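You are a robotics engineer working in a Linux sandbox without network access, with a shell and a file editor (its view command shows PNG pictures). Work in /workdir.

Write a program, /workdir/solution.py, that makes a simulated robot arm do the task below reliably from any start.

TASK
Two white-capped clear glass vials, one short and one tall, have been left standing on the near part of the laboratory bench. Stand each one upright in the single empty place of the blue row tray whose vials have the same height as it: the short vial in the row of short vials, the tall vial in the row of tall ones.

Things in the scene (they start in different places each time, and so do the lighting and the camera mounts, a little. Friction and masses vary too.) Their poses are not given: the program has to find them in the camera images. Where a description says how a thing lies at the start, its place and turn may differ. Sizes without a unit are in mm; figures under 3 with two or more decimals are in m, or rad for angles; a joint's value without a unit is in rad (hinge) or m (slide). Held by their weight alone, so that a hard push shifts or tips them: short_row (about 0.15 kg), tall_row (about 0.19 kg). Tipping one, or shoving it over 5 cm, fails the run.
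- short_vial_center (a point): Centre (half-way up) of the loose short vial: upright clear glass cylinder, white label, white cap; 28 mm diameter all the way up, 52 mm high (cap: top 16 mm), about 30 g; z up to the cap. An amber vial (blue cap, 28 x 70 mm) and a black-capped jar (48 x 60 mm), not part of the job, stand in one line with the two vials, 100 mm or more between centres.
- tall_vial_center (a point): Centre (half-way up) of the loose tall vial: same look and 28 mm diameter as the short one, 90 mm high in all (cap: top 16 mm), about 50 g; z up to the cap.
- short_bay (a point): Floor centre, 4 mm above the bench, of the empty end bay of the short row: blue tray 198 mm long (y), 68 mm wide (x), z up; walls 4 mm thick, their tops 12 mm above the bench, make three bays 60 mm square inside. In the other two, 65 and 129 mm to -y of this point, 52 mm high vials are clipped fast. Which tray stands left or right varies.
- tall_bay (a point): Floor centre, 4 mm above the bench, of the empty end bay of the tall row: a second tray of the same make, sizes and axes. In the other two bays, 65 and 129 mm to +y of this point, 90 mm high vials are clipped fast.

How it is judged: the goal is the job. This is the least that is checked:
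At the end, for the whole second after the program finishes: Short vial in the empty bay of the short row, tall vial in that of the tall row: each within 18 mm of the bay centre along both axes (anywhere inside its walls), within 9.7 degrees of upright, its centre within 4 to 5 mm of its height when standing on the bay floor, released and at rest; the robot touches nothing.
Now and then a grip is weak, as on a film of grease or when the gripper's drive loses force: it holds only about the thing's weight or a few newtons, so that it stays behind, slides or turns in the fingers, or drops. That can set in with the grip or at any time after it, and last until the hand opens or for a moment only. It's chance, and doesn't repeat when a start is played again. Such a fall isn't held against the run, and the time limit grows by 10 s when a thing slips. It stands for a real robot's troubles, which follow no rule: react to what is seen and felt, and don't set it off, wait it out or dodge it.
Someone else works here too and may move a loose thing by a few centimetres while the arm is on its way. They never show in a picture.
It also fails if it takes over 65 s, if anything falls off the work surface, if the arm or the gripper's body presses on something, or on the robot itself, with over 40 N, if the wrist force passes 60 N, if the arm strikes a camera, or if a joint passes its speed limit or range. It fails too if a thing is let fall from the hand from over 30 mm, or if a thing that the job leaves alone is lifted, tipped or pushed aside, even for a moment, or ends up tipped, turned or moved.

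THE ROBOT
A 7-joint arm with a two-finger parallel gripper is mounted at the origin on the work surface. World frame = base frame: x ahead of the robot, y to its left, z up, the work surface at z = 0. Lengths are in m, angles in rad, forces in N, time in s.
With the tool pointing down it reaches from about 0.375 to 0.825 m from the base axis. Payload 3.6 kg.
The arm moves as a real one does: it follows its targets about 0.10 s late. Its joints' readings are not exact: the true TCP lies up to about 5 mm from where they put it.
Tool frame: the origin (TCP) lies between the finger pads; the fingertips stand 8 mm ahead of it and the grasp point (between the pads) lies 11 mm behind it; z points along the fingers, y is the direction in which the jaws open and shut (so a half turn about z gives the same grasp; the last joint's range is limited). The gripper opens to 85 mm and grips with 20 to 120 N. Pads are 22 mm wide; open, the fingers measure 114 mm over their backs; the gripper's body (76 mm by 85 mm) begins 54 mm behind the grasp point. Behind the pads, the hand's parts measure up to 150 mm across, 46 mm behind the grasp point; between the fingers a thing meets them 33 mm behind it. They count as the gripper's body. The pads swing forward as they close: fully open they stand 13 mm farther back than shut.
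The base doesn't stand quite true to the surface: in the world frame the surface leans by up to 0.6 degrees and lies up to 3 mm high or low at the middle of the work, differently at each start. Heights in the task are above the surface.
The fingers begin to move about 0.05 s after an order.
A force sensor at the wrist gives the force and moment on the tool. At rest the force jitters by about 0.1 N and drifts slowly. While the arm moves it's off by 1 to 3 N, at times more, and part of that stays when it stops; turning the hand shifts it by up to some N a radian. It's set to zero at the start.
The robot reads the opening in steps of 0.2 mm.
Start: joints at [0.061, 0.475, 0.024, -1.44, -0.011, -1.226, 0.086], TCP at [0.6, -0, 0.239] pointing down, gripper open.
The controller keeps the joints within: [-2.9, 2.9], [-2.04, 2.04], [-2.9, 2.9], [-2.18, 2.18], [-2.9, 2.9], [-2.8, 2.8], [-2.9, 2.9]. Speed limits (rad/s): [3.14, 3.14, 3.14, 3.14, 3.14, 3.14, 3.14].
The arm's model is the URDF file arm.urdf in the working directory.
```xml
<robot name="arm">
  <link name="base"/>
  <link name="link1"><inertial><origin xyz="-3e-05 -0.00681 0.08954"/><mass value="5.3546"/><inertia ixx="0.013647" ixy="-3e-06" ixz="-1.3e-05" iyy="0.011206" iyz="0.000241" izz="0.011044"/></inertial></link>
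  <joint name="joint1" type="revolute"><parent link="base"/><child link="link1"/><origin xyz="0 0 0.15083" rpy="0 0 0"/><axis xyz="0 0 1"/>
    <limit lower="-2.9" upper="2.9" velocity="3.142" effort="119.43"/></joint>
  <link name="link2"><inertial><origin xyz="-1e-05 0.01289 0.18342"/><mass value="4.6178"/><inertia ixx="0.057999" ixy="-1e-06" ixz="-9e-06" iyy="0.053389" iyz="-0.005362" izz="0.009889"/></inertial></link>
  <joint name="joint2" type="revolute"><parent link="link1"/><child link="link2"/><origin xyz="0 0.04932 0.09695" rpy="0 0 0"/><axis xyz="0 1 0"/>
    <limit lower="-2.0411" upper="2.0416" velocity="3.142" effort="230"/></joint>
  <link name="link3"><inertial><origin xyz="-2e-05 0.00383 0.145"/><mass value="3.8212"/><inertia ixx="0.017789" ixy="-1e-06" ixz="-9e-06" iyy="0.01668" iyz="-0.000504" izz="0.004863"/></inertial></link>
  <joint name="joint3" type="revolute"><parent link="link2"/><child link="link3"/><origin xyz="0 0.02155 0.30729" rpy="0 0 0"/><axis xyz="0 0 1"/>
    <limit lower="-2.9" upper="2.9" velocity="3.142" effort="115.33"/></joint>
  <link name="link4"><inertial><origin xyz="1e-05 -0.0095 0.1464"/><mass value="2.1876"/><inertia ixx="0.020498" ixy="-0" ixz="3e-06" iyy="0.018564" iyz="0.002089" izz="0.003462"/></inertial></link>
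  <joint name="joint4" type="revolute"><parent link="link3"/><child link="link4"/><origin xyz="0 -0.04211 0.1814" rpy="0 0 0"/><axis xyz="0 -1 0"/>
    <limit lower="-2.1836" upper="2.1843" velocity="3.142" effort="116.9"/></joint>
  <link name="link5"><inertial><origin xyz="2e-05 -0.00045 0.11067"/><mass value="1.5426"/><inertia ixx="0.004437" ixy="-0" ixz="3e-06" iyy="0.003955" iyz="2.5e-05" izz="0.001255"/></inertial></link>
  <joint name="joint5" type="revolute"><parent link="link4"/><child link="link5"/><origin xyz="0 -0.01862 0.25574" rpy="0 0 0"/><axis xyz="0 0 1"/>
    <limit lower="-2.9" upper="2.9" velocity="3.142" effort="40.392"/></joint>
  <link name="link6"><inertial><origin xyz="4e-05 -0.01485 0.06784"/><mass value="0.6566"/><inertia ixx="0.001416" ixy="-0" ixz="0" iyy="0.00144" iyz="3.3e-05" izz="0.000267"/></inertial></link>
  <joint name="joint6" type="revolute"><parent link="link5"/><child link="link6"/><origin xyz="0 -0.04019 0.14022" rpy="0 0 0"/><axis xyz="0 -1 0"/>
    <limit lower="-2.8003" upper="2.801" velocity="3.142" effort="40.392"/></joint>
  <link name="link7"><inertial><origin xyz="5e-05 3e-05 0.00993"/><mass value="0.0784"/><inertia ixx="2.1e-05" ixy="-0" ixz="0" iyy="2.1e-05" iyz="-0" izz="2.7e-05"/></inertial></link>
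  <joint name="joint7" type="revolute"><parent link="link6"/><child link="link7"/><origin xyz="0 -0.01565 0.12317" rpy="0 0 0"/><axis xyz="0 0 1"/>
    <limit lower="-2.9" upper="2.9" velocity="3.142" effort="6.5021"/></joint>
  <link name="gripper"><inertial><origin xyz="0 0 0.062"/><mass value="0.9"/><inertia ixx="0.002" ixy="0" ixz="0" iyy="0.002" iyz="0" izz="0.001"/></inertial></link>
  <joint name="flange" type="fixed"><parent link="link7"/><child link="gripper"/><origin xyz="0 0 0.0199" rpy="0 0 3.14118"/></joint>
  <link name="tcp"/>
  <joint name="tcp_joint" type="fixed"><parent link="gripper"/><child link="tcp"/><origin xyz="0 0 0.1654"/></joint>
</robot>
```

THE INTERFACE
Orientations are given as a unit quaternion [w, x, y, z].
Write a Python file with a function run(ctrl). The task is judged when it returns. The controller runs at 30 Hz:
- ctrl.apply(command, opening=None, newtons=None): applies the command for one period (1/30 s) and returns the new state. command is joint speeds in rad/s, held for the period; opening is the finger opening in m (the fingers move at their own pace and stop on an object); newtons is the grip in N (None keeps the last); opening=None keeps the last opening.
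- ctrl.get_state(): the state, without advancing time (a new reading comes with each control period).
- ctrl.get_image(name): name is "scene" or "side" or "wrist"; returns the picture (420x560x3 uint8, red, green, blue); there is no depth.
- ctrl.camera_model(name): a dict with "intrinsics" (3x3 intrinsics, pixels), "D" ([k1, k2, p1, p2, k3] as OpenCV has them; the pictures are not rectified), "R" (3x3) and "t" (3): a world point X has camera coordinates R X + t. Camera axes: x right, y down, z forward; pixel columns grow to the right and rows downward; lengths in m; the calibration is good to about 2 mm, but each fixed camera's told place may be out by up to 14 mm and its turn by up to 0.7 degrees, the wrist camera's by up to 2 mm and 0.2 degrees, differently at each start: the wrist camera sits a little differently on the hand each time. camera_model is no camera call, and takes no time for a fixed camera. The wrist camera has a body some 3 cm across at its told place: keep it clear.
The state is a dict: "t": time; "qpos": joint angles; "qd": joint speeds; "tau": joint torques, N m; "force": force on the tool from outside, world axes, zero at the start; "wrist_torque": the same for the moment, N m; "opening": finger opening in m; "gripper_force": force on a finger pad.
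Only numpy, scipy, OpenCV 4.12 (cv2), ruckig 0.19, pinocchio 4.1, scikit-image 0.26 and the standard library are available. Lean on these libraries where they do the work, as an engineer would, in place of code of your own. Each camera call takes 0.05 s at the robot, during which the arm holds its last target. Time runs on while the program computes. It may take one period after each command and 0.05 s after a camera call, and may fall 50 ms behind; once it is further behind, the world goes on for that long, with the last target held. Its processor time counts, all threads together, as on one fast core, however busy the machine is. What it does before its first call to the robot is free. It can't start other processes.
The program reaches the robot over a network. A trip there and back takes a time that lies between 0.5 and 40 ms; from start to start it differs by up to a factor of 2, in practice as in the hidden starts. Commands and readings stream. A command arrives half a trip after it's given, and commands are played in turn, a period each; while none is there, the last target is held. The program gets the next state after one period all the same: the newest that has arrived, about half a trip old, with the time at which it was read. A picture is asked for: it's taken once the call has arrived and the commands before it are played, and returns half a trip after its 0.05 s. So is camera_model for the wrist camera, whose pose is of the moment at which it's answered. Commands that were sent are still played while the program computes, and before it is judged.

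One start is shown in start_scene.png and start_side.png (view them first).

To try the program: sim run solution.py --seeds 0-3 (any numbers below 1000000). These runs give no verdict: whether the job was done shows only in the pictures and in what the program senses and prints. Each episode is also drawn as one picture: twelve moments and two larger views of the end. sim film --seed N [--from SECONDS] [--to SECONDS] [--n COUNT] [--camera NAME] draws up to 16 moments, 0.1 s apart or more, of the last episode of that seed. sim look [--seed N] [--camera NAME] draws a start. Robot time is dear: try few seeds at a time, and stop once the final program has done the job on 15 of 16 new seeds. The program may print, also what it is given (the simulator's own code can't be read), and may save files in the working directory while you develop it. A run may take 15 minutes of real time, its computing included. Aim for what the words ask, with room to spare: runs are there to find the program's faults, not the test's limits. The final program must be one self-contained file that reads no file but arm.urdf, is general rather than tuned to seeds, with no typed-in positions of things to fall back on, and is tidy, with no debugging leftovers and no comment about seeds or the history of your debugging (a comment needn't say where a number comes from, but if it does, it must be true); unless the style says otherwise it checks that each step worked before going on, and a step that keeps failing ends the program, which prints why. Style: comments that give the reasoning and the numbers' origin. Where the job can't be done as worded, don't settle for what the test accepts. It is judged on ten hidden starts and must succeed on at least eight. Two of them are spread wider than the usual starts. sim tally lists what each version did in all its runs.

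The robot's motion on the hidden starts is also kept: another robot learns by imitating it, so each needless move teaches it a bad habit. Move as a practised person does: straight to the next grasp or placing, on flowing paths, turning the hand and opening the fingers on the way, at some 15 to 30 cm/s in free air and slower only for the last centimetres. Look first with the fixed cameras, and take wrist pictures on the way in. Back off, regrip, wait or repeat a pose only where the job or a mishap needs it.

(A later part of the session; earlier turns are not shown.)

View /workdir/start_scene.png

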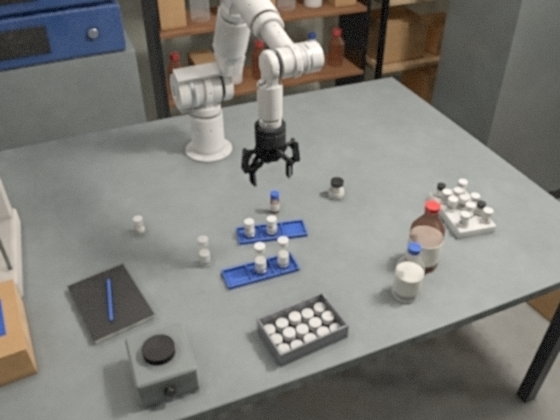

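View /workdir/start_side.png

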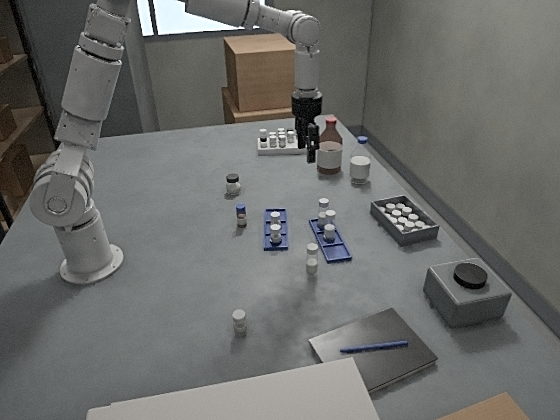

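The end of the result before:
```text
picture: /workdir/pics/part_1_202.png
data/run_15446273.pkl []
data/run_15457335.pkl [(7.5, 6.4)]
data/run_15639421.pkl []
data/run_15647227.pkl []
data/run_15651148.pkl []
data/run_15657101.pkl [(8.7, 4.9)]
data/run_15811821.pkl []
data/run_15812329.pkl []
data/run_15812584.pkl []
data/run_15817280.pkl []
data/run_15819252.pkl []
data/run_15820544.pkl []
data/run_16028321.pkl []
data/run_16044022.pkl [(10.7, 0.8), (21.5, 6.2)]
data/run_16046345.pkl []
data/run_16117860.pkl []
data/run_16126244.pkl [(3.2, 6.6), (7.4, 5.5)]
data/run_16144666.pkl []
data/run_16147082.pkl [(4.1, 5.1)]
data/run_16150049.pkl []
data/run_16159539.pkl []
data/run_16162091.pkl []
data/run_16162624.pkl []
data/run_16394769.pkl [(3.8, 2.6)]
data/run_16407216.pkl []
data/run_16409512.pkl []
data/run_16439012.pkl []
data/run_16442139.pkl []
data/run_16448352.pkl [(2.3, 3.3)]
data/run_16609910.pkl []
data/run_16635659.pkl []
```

```bash
cd /workdir && sim run dev.py --seeds 200,202
```

View /workdir/pics/part_1_202.png

```text
seed 200: ran (13.97 s, 0.17 s of it while the program computed)
  peaks (forces smoothed over 0.04 s; joint_speed as a share of its limit): {'wrist_N': 10.09, 'joint_speed': 0.42}
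  printed:
      cap True [558.  -18.4  48.9]
      grip [558.5 -18.4  21.4] [-50.   0.] 2.3
      foot 22.9 F 20.1
      foot 22.7 F 19.8
      foot 23.4 F 19.8
      touch True -0.5 [-60.   0.] 5.2
      cap True [688.4 197.7  59.1]
      cap True [437.3  28.   90.5]
      grip [437.8  27.8  63.7] [-60.   0.] 8.5
      foot 66.6 F 20.1
      foot 65.7 F 19.8
      foot 66.7 F 19.8
      touch True 0.6 [-70.   0.] 11.6
      cap True [ 587.8 -228.1   94.5]
    Both vials stand in their bays.
    data/run_16762787.pkl end t=12.6
seed 202: ran (14.79 s, 0.19 s of it while the program computed)
  peaks (forces smoothed over 0.04 s; joint_speed as a share of its limit): {'wrist_N': 7.08, 'joint_speed': 0.29}
  printed:
      cap True [452.1 -47.   84.8]
      grip [451.7 -47.8  57.4] [0.2 0. ] 2.6
      foot 63.4 F 20.9
      foot 62.8 F 20.7
      foot 63.7 F 20.7
      touch True -2.1 [-59.8   0. ] 5.5
      cap True [ 647.2 -184.7   85.7]
      cap True [382.8 190.3  47.2]
      grip [383.3 190.2  20.3] [-59.8   0. ] 9.3
      foot 24.0 F 20.3
      foot 24.2 F 13.7
      foot 24.9 F 13.7
      touch False -6.8 [-59.8   0. ] 12.3
      cap True [613.6 250.8  50.4]
    Both vials stand in their bays.
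    data/run_16764551.pkl end t=13.4
seed 200 drawn, picture: /workdir/pics/film_87_200.png
seed 202 drawn, picture: /workdir/pics/film_87_202.png
2 run
```

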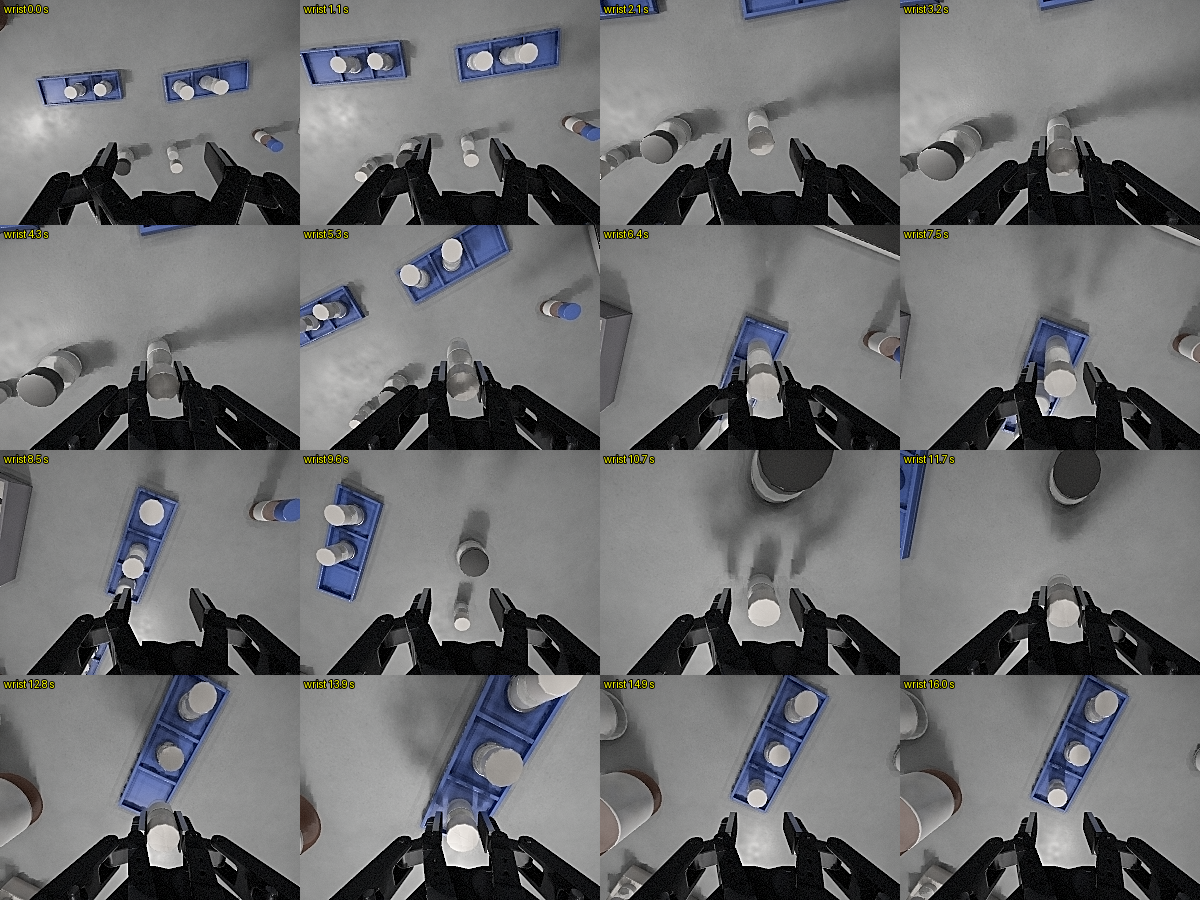

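```bash
cd /workdir && sim run solution.py --seeds 204-209
```

```text
seed 204: ran (13.87 s, 0.17 s of it while the program computed)
  peaks (forces smoothed over 0.04 s; joint_speed as a share of its limit): {'wrist_N': 7.05, 'joint_speed': 0.48}
  printed:
    Both vials stand in their bays.
seed 205: ran (13.54 s, 0.12 s of it while the program computed)
  peaks (forces smoothed over 0.04 s; joint_speed as a share of its limit): {'wrist_N': 10.88, 'joint_speed': 0.36}; upsets: ['short_vial was moved 21 mm at 6.5 s']
  printed:
    Both vials stand in their bays.
seed 206: ran (14.01 s, 0.19 s of it while the program computed)
  peaks (forces smoothed over 0.04 s; joint_speed as a share of its limit): {'wrist_N': 10.49, 'joint_speed': 0.52}; upsets: ['short_vial was moved 22 mm at 1.5 s']
  printed:
    Both vials stand in their bays.
seed 207: ran (14.97 s, 0.19 s of it while the program computed)
  peaks (forces smoothed over 0.04 s; joint_speed as a share of its limit): {'wrist_N': 8.87, 'joint_speed': 0.37}; upsets: ['short_vial was moved 16 mm at 1.1 s']
  printed:
    Both vials stand in their bays.
seed 208: ran (13.8 s, 0.2 s of it while the program computed)
  peaks (forces smoothed over 0.04 s; joint_speed as a share of its limit): {'wrist_N': 10.76, 'joint_speed': 0.53}
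  printed:
    Both vials stand in their bays.
seed 209: ran (12.79 s, 0.2 s of it while the program computed)
  peaks (forces smoothed over 0.04 s; joint_speed as a share of its limit): {'wrist_N': 9.84, 'joint_speed': 0.56}
  printed:
    Both vials stand in their bays.
seed 204 drawn, picture: /workdir/pics/film_93_204.png
seed 205 drawn, picture: /workdir/pics/film_93_205.png
seed 206 drawn, picture: /workdir/pics/film_93_206.png
seed 207 drawn, picture: /workdir/pics/film_93_207.png
seed 208 drawn, picture: /workdir/pics/film_93_208.png
seed 209 drawn, picture: /workdir/pics/film_93_209.png
6 run
```

```bash
cd /workdir && sim run solution.py --seeds 210-215; cat > ends.py <<'EOF'
import cv2,sys,numpy as np
t=[]
for f in sys.argv[2:]:
    im=cv2.imread(f)[675:].copy();im=np.hstack([cv2.resize(im[:,:600],(400,300),interpolation=cv2.INTER_AREA),cv2.resize(im[120:380,780:1100],(369,300),interpolation=cv2.INTER_CUBIC)])
    cv2.putText(im,f[-7:-4],(5,40),0,1,(0,0,255),2);t.append(im)
cv2.imwrite(sys.argv[1],np.vstack([np.hstack(t[i:i+2]) for i in range(0,len(t),2)]))
EOF
python ends.py pics/e1.png pics/film_85_20[0-3].png pics/film_93_20[4-7].png; python ends.py pics/e2.png pics/film_93_20[89].png pics/film_*_21[0-5].png; sim tally
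```

```text
seed 210: ran (15.07 s, 0.22 s of it while the program computed)
  peaks (forces smoothed over 0.04 s; joint_speed as a share of its limit): {'wrist_N': 10.47, 'joint_speed': 0.53}; upsets: ['short_vial was moved 23 mm at 5.2 s']
  printed:
    Both vials stand in their bays.
seed 211: ran (14.5 s, 0.22 s of it while the program computed)
  peaks (forces smoothed over 0.04 s; joint_speed as a share of its limit): {'wrist_N': 9.58, 'joint_speed': 0.47}; upsets: ['short_vial was moved 22 mm at 1.0 s']
  printed:
    Both vials stand in their bays.
seed 212: ran (12.46 s, 0.19 s of it while the program computed)
  peaks (forces smoothed over 0.04 s; joint_speed as a share of its limit): {'wrist_N': 11.26, 'joint_speed': 0.45}
  printed:
    Both vials stand in their bays.
seed 213: ran (13.44 s, 0.22 s of it while the program computed)
  peaks (forces smoothed over 0.04 s; joint_speed as a share of its limit): {'wrist_N': 10.23, 'joint_speed': 0.23}
  printed:
    Both vials stand in their bays.
seed 214: ran (14.97 s, 0.22 s of it while the program computed)
  peaks (forces smoothed over 0.04 s; joint_speed as a share of its limit): {'wrist_N': 9.77, 'joint_speed': 0.35}; upsets: ['short_vial was moved 24 mm at 1.0 s']
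  printed:
    Both vials stand in their bays.
seed 215: ran (14.12 s, 0.18 s of it while the program computed)
  peaks (forces smoothed over 0.04 s; joint_speed as a share of its limit): {'wrist_N': 7.49, 'joint_speed': 0.35}; upsets: ['short_vial was moved 25 mm at 0.8 s']
  printed:
    Both vials stand in their bays.
seed 210 drawn, picture: /workdir/pics/film_99_210.png
seed 211 drawn, picture: /workdir/pics/film_99_211.png
seed 212 drawn, picture: /workdir/pics/film_99_212.png
seed 213 drawn, picture: /workdir/pics/film_99_213.png
seed 214 drawn, picture: /workdir/pics/film_99_214.png
seed 215 drawn, picture: /workdir/pics/film_99_215.png
6 run
version 1, cap.py: 48 runs, on seeds 0-23,100-123; peak wrist force 0 N, highest fall 0 mm, largest shift of a thing to be left alone 0 mm
version 2, exp1.py: 1 runs, on seeds 2; peak wrist force 21 N, highest fall 0 mm, largest shift of a thing to be left alone 0 mm
version 3, dev.py: 23 runs, on seeds 0-14; peak wrist force 21 N, highest fall 97 mm, largest shift of a thing to be left alone 0 mm
version 4, dev.py: 11 runs, on seeds 15-21,200,202; peak wrist force 64 N, highest fall 72 mm, largest shift of a thing to be left alone 1 mm
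version 5, solution.py as it stands: 16 runs, on seeds 200-215; peak wrist force 11 N, highest fall 0 mm, largest shift of a thing to be left alone 0 mm
```

View /workdir/pics/e1.png

View /workdir/pics/e2.png

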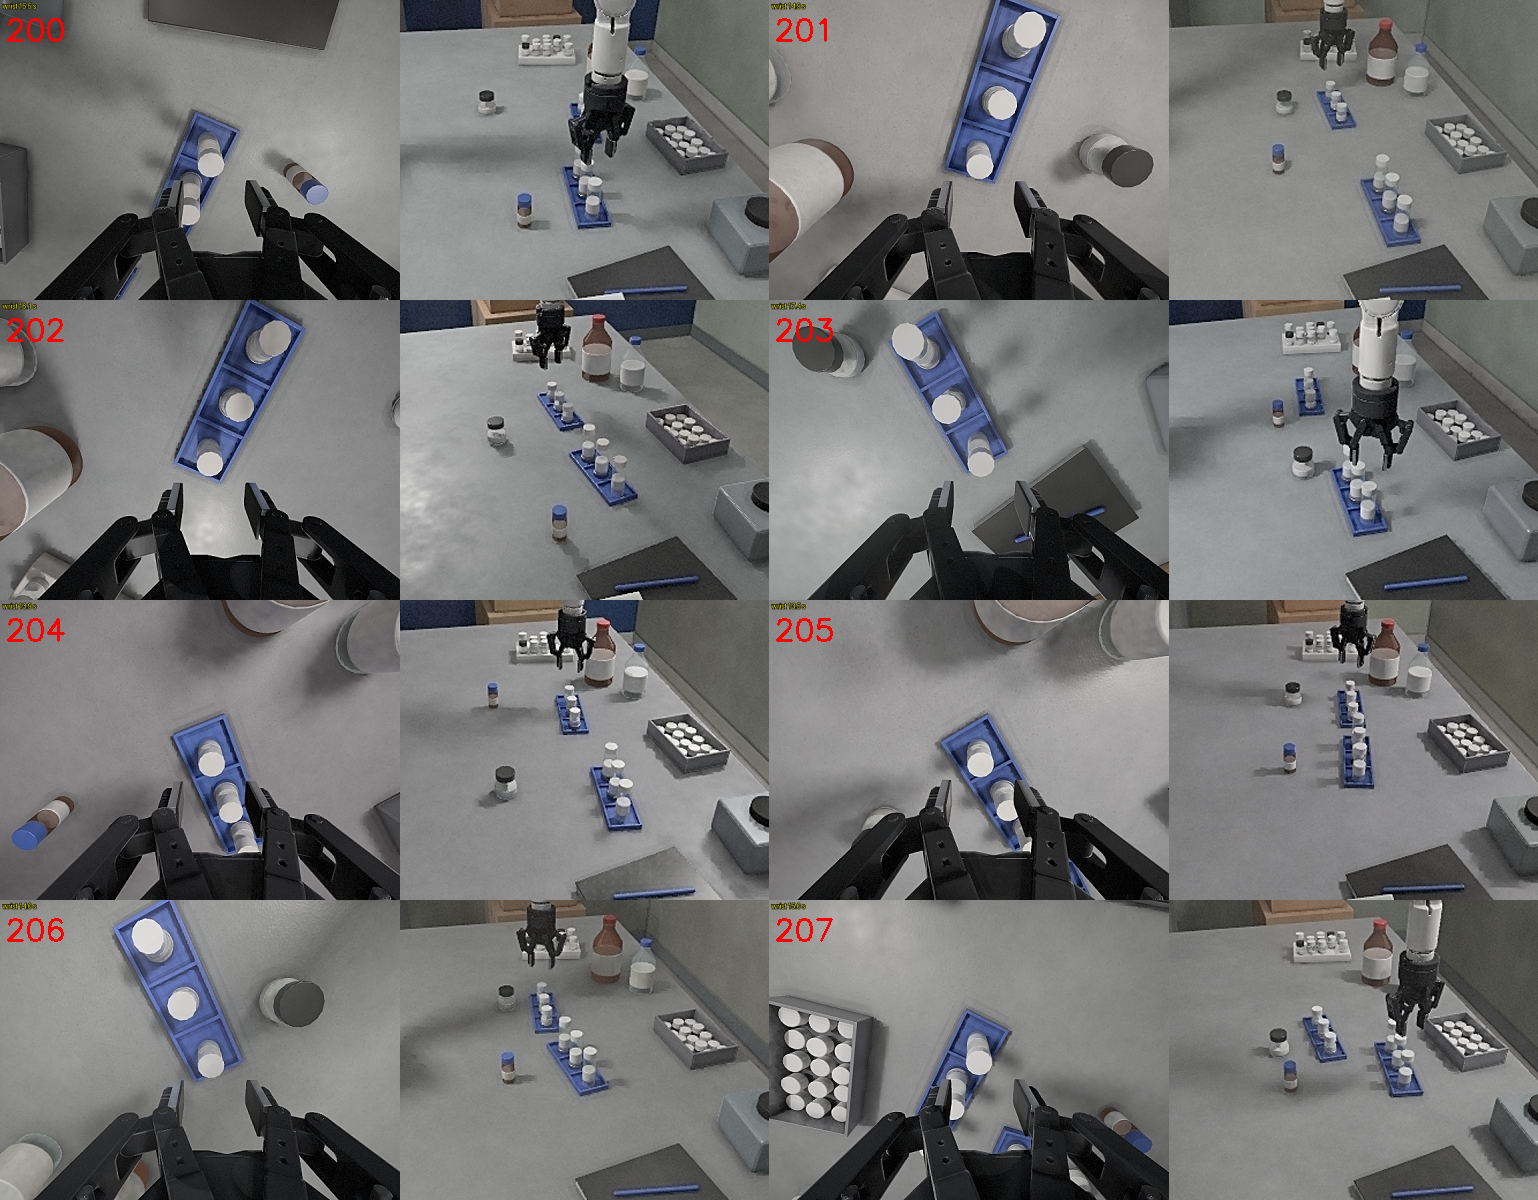

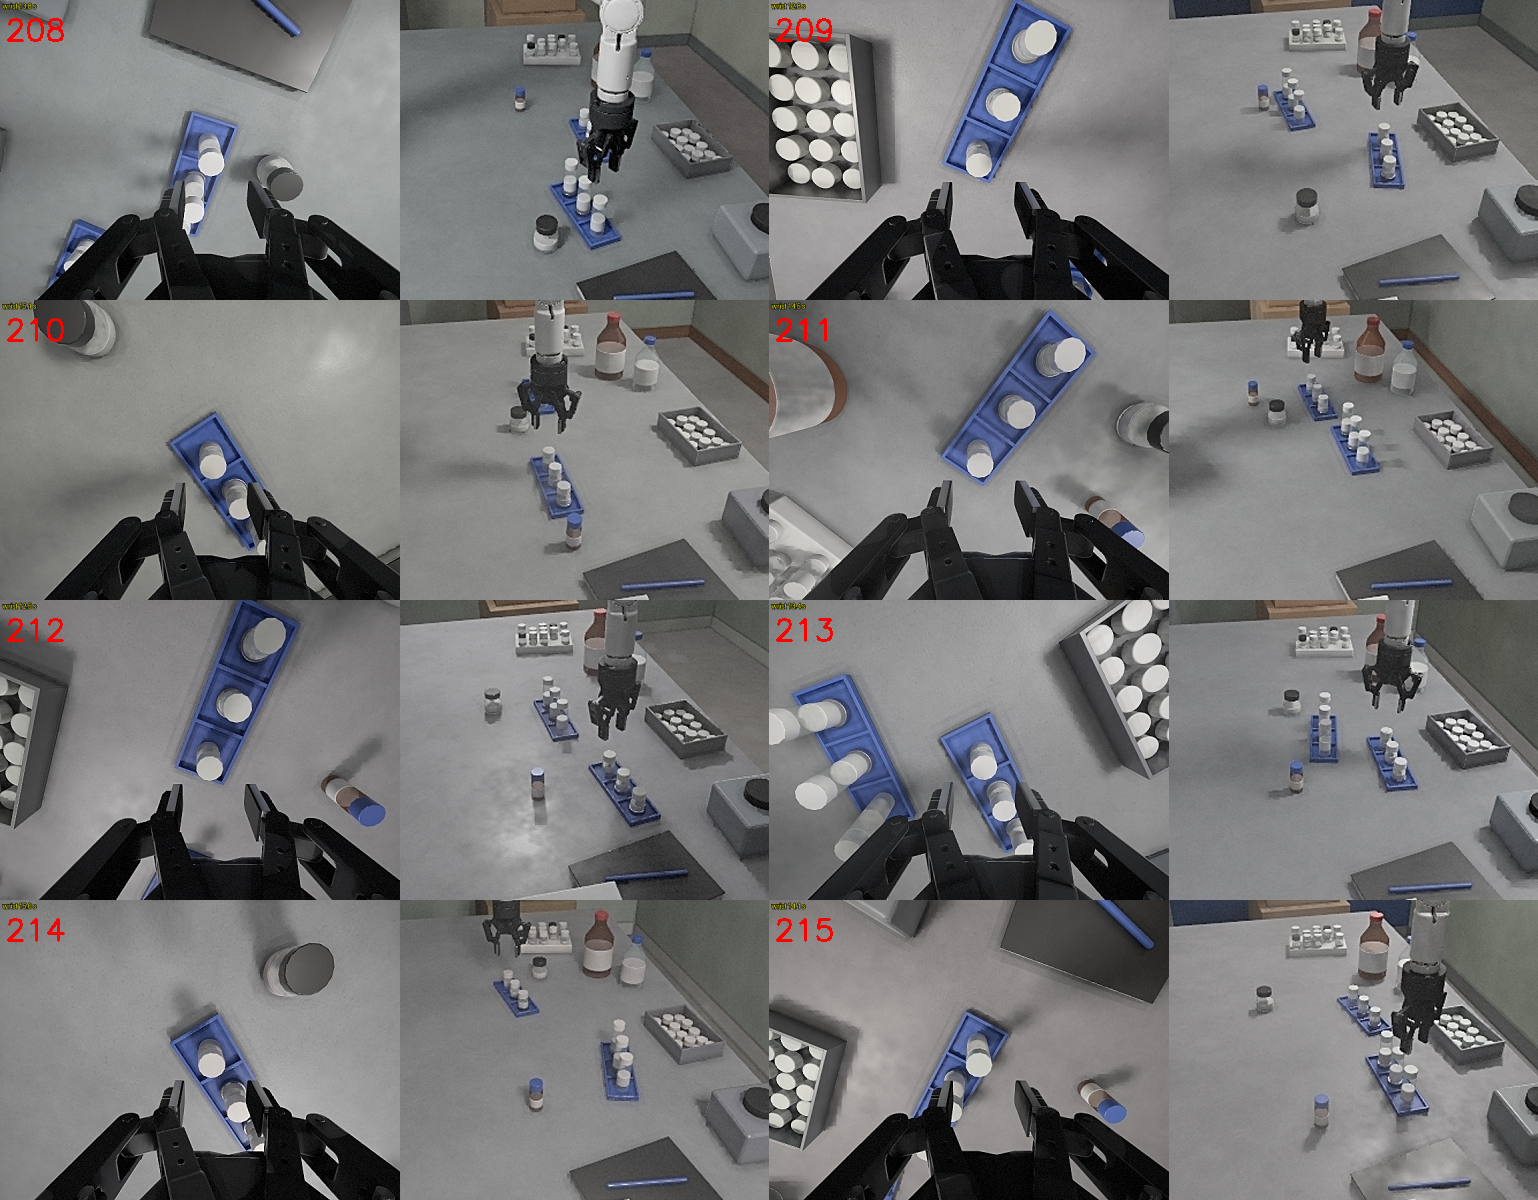

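```bash
cd /workdir && a=$(sim film --seed 208 --from 13.5 --to 13.8 --n 1 --camera scene | awk '{print $2}'); b=$(sim film --seed 210 --from 14.7 --to 15 --n 1 --camera scene| awk '{print $2}'); python -c "
import cv2,numpy as np
i=[cv2.imread(f) for f in ('$a','$b')];print([x.shape for x in i]);o=np.vstack(i);cv2.imwrite('pics/e3.png',o)"; grep -n -i "seed\|debug\|TODO\|open(" solution.py; grep -n "^import\|^from\|print(" solution.py
```

View /workdir/pics/e3.png

```text
[(450, 1200, 3), (450, 1200, 3)]
12:from dataclasses import dataclass
13:from functools import cached_property
14:from itertools import permutations, product
16:import cv2
17:import numpy as np
18:import pinocchio as pin
19:from ruckig import InputParameter, OutputParameter, Ruckig, Synchronization
20:from scipy.optimize import least_squares
889:                print(f"The {vial.kind} vial: {mishap}.")
1055:            print(f"The {vial.kind} vial: the grip is weak, so it is set down and gripped again.")
1265:        print("Both vials stand in their bays.")
1267:        print(f"Stopped: {failure}.")
```

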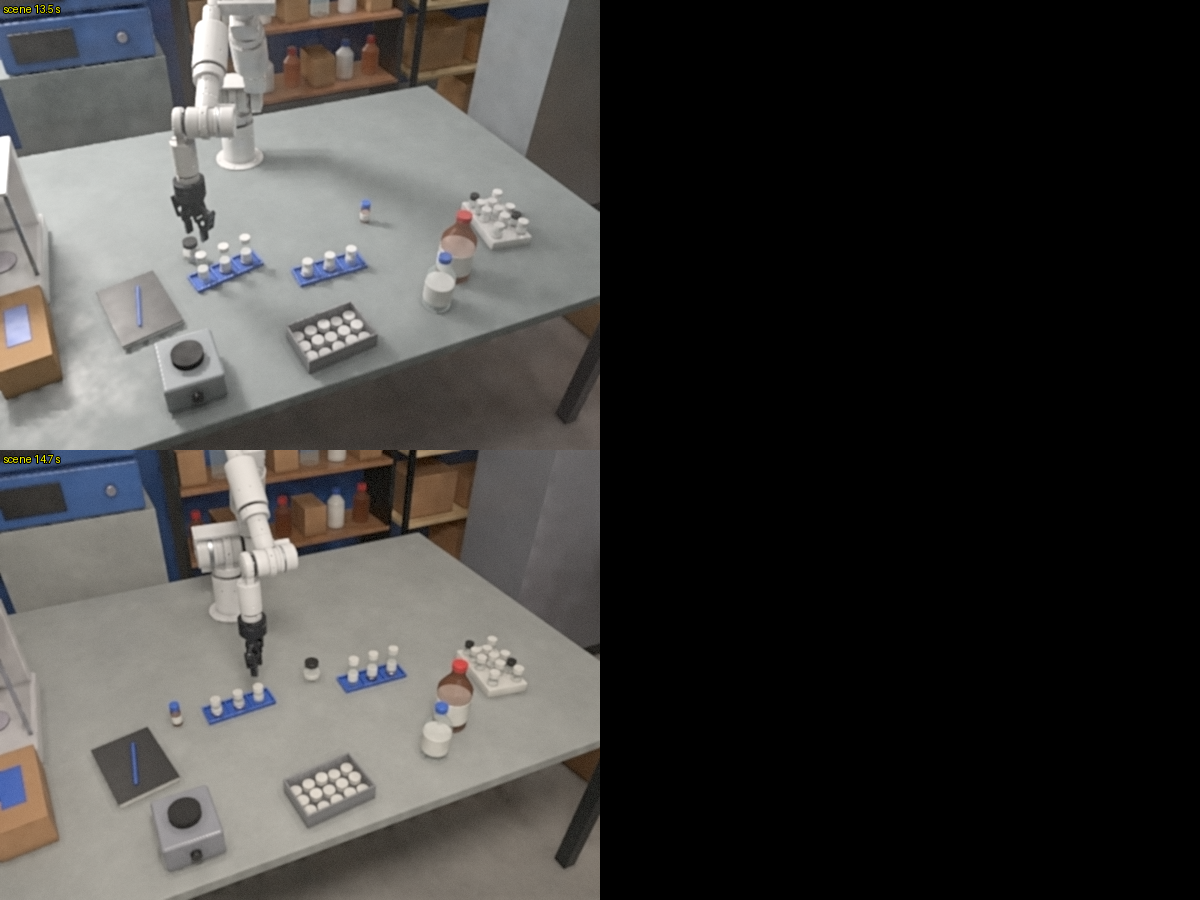

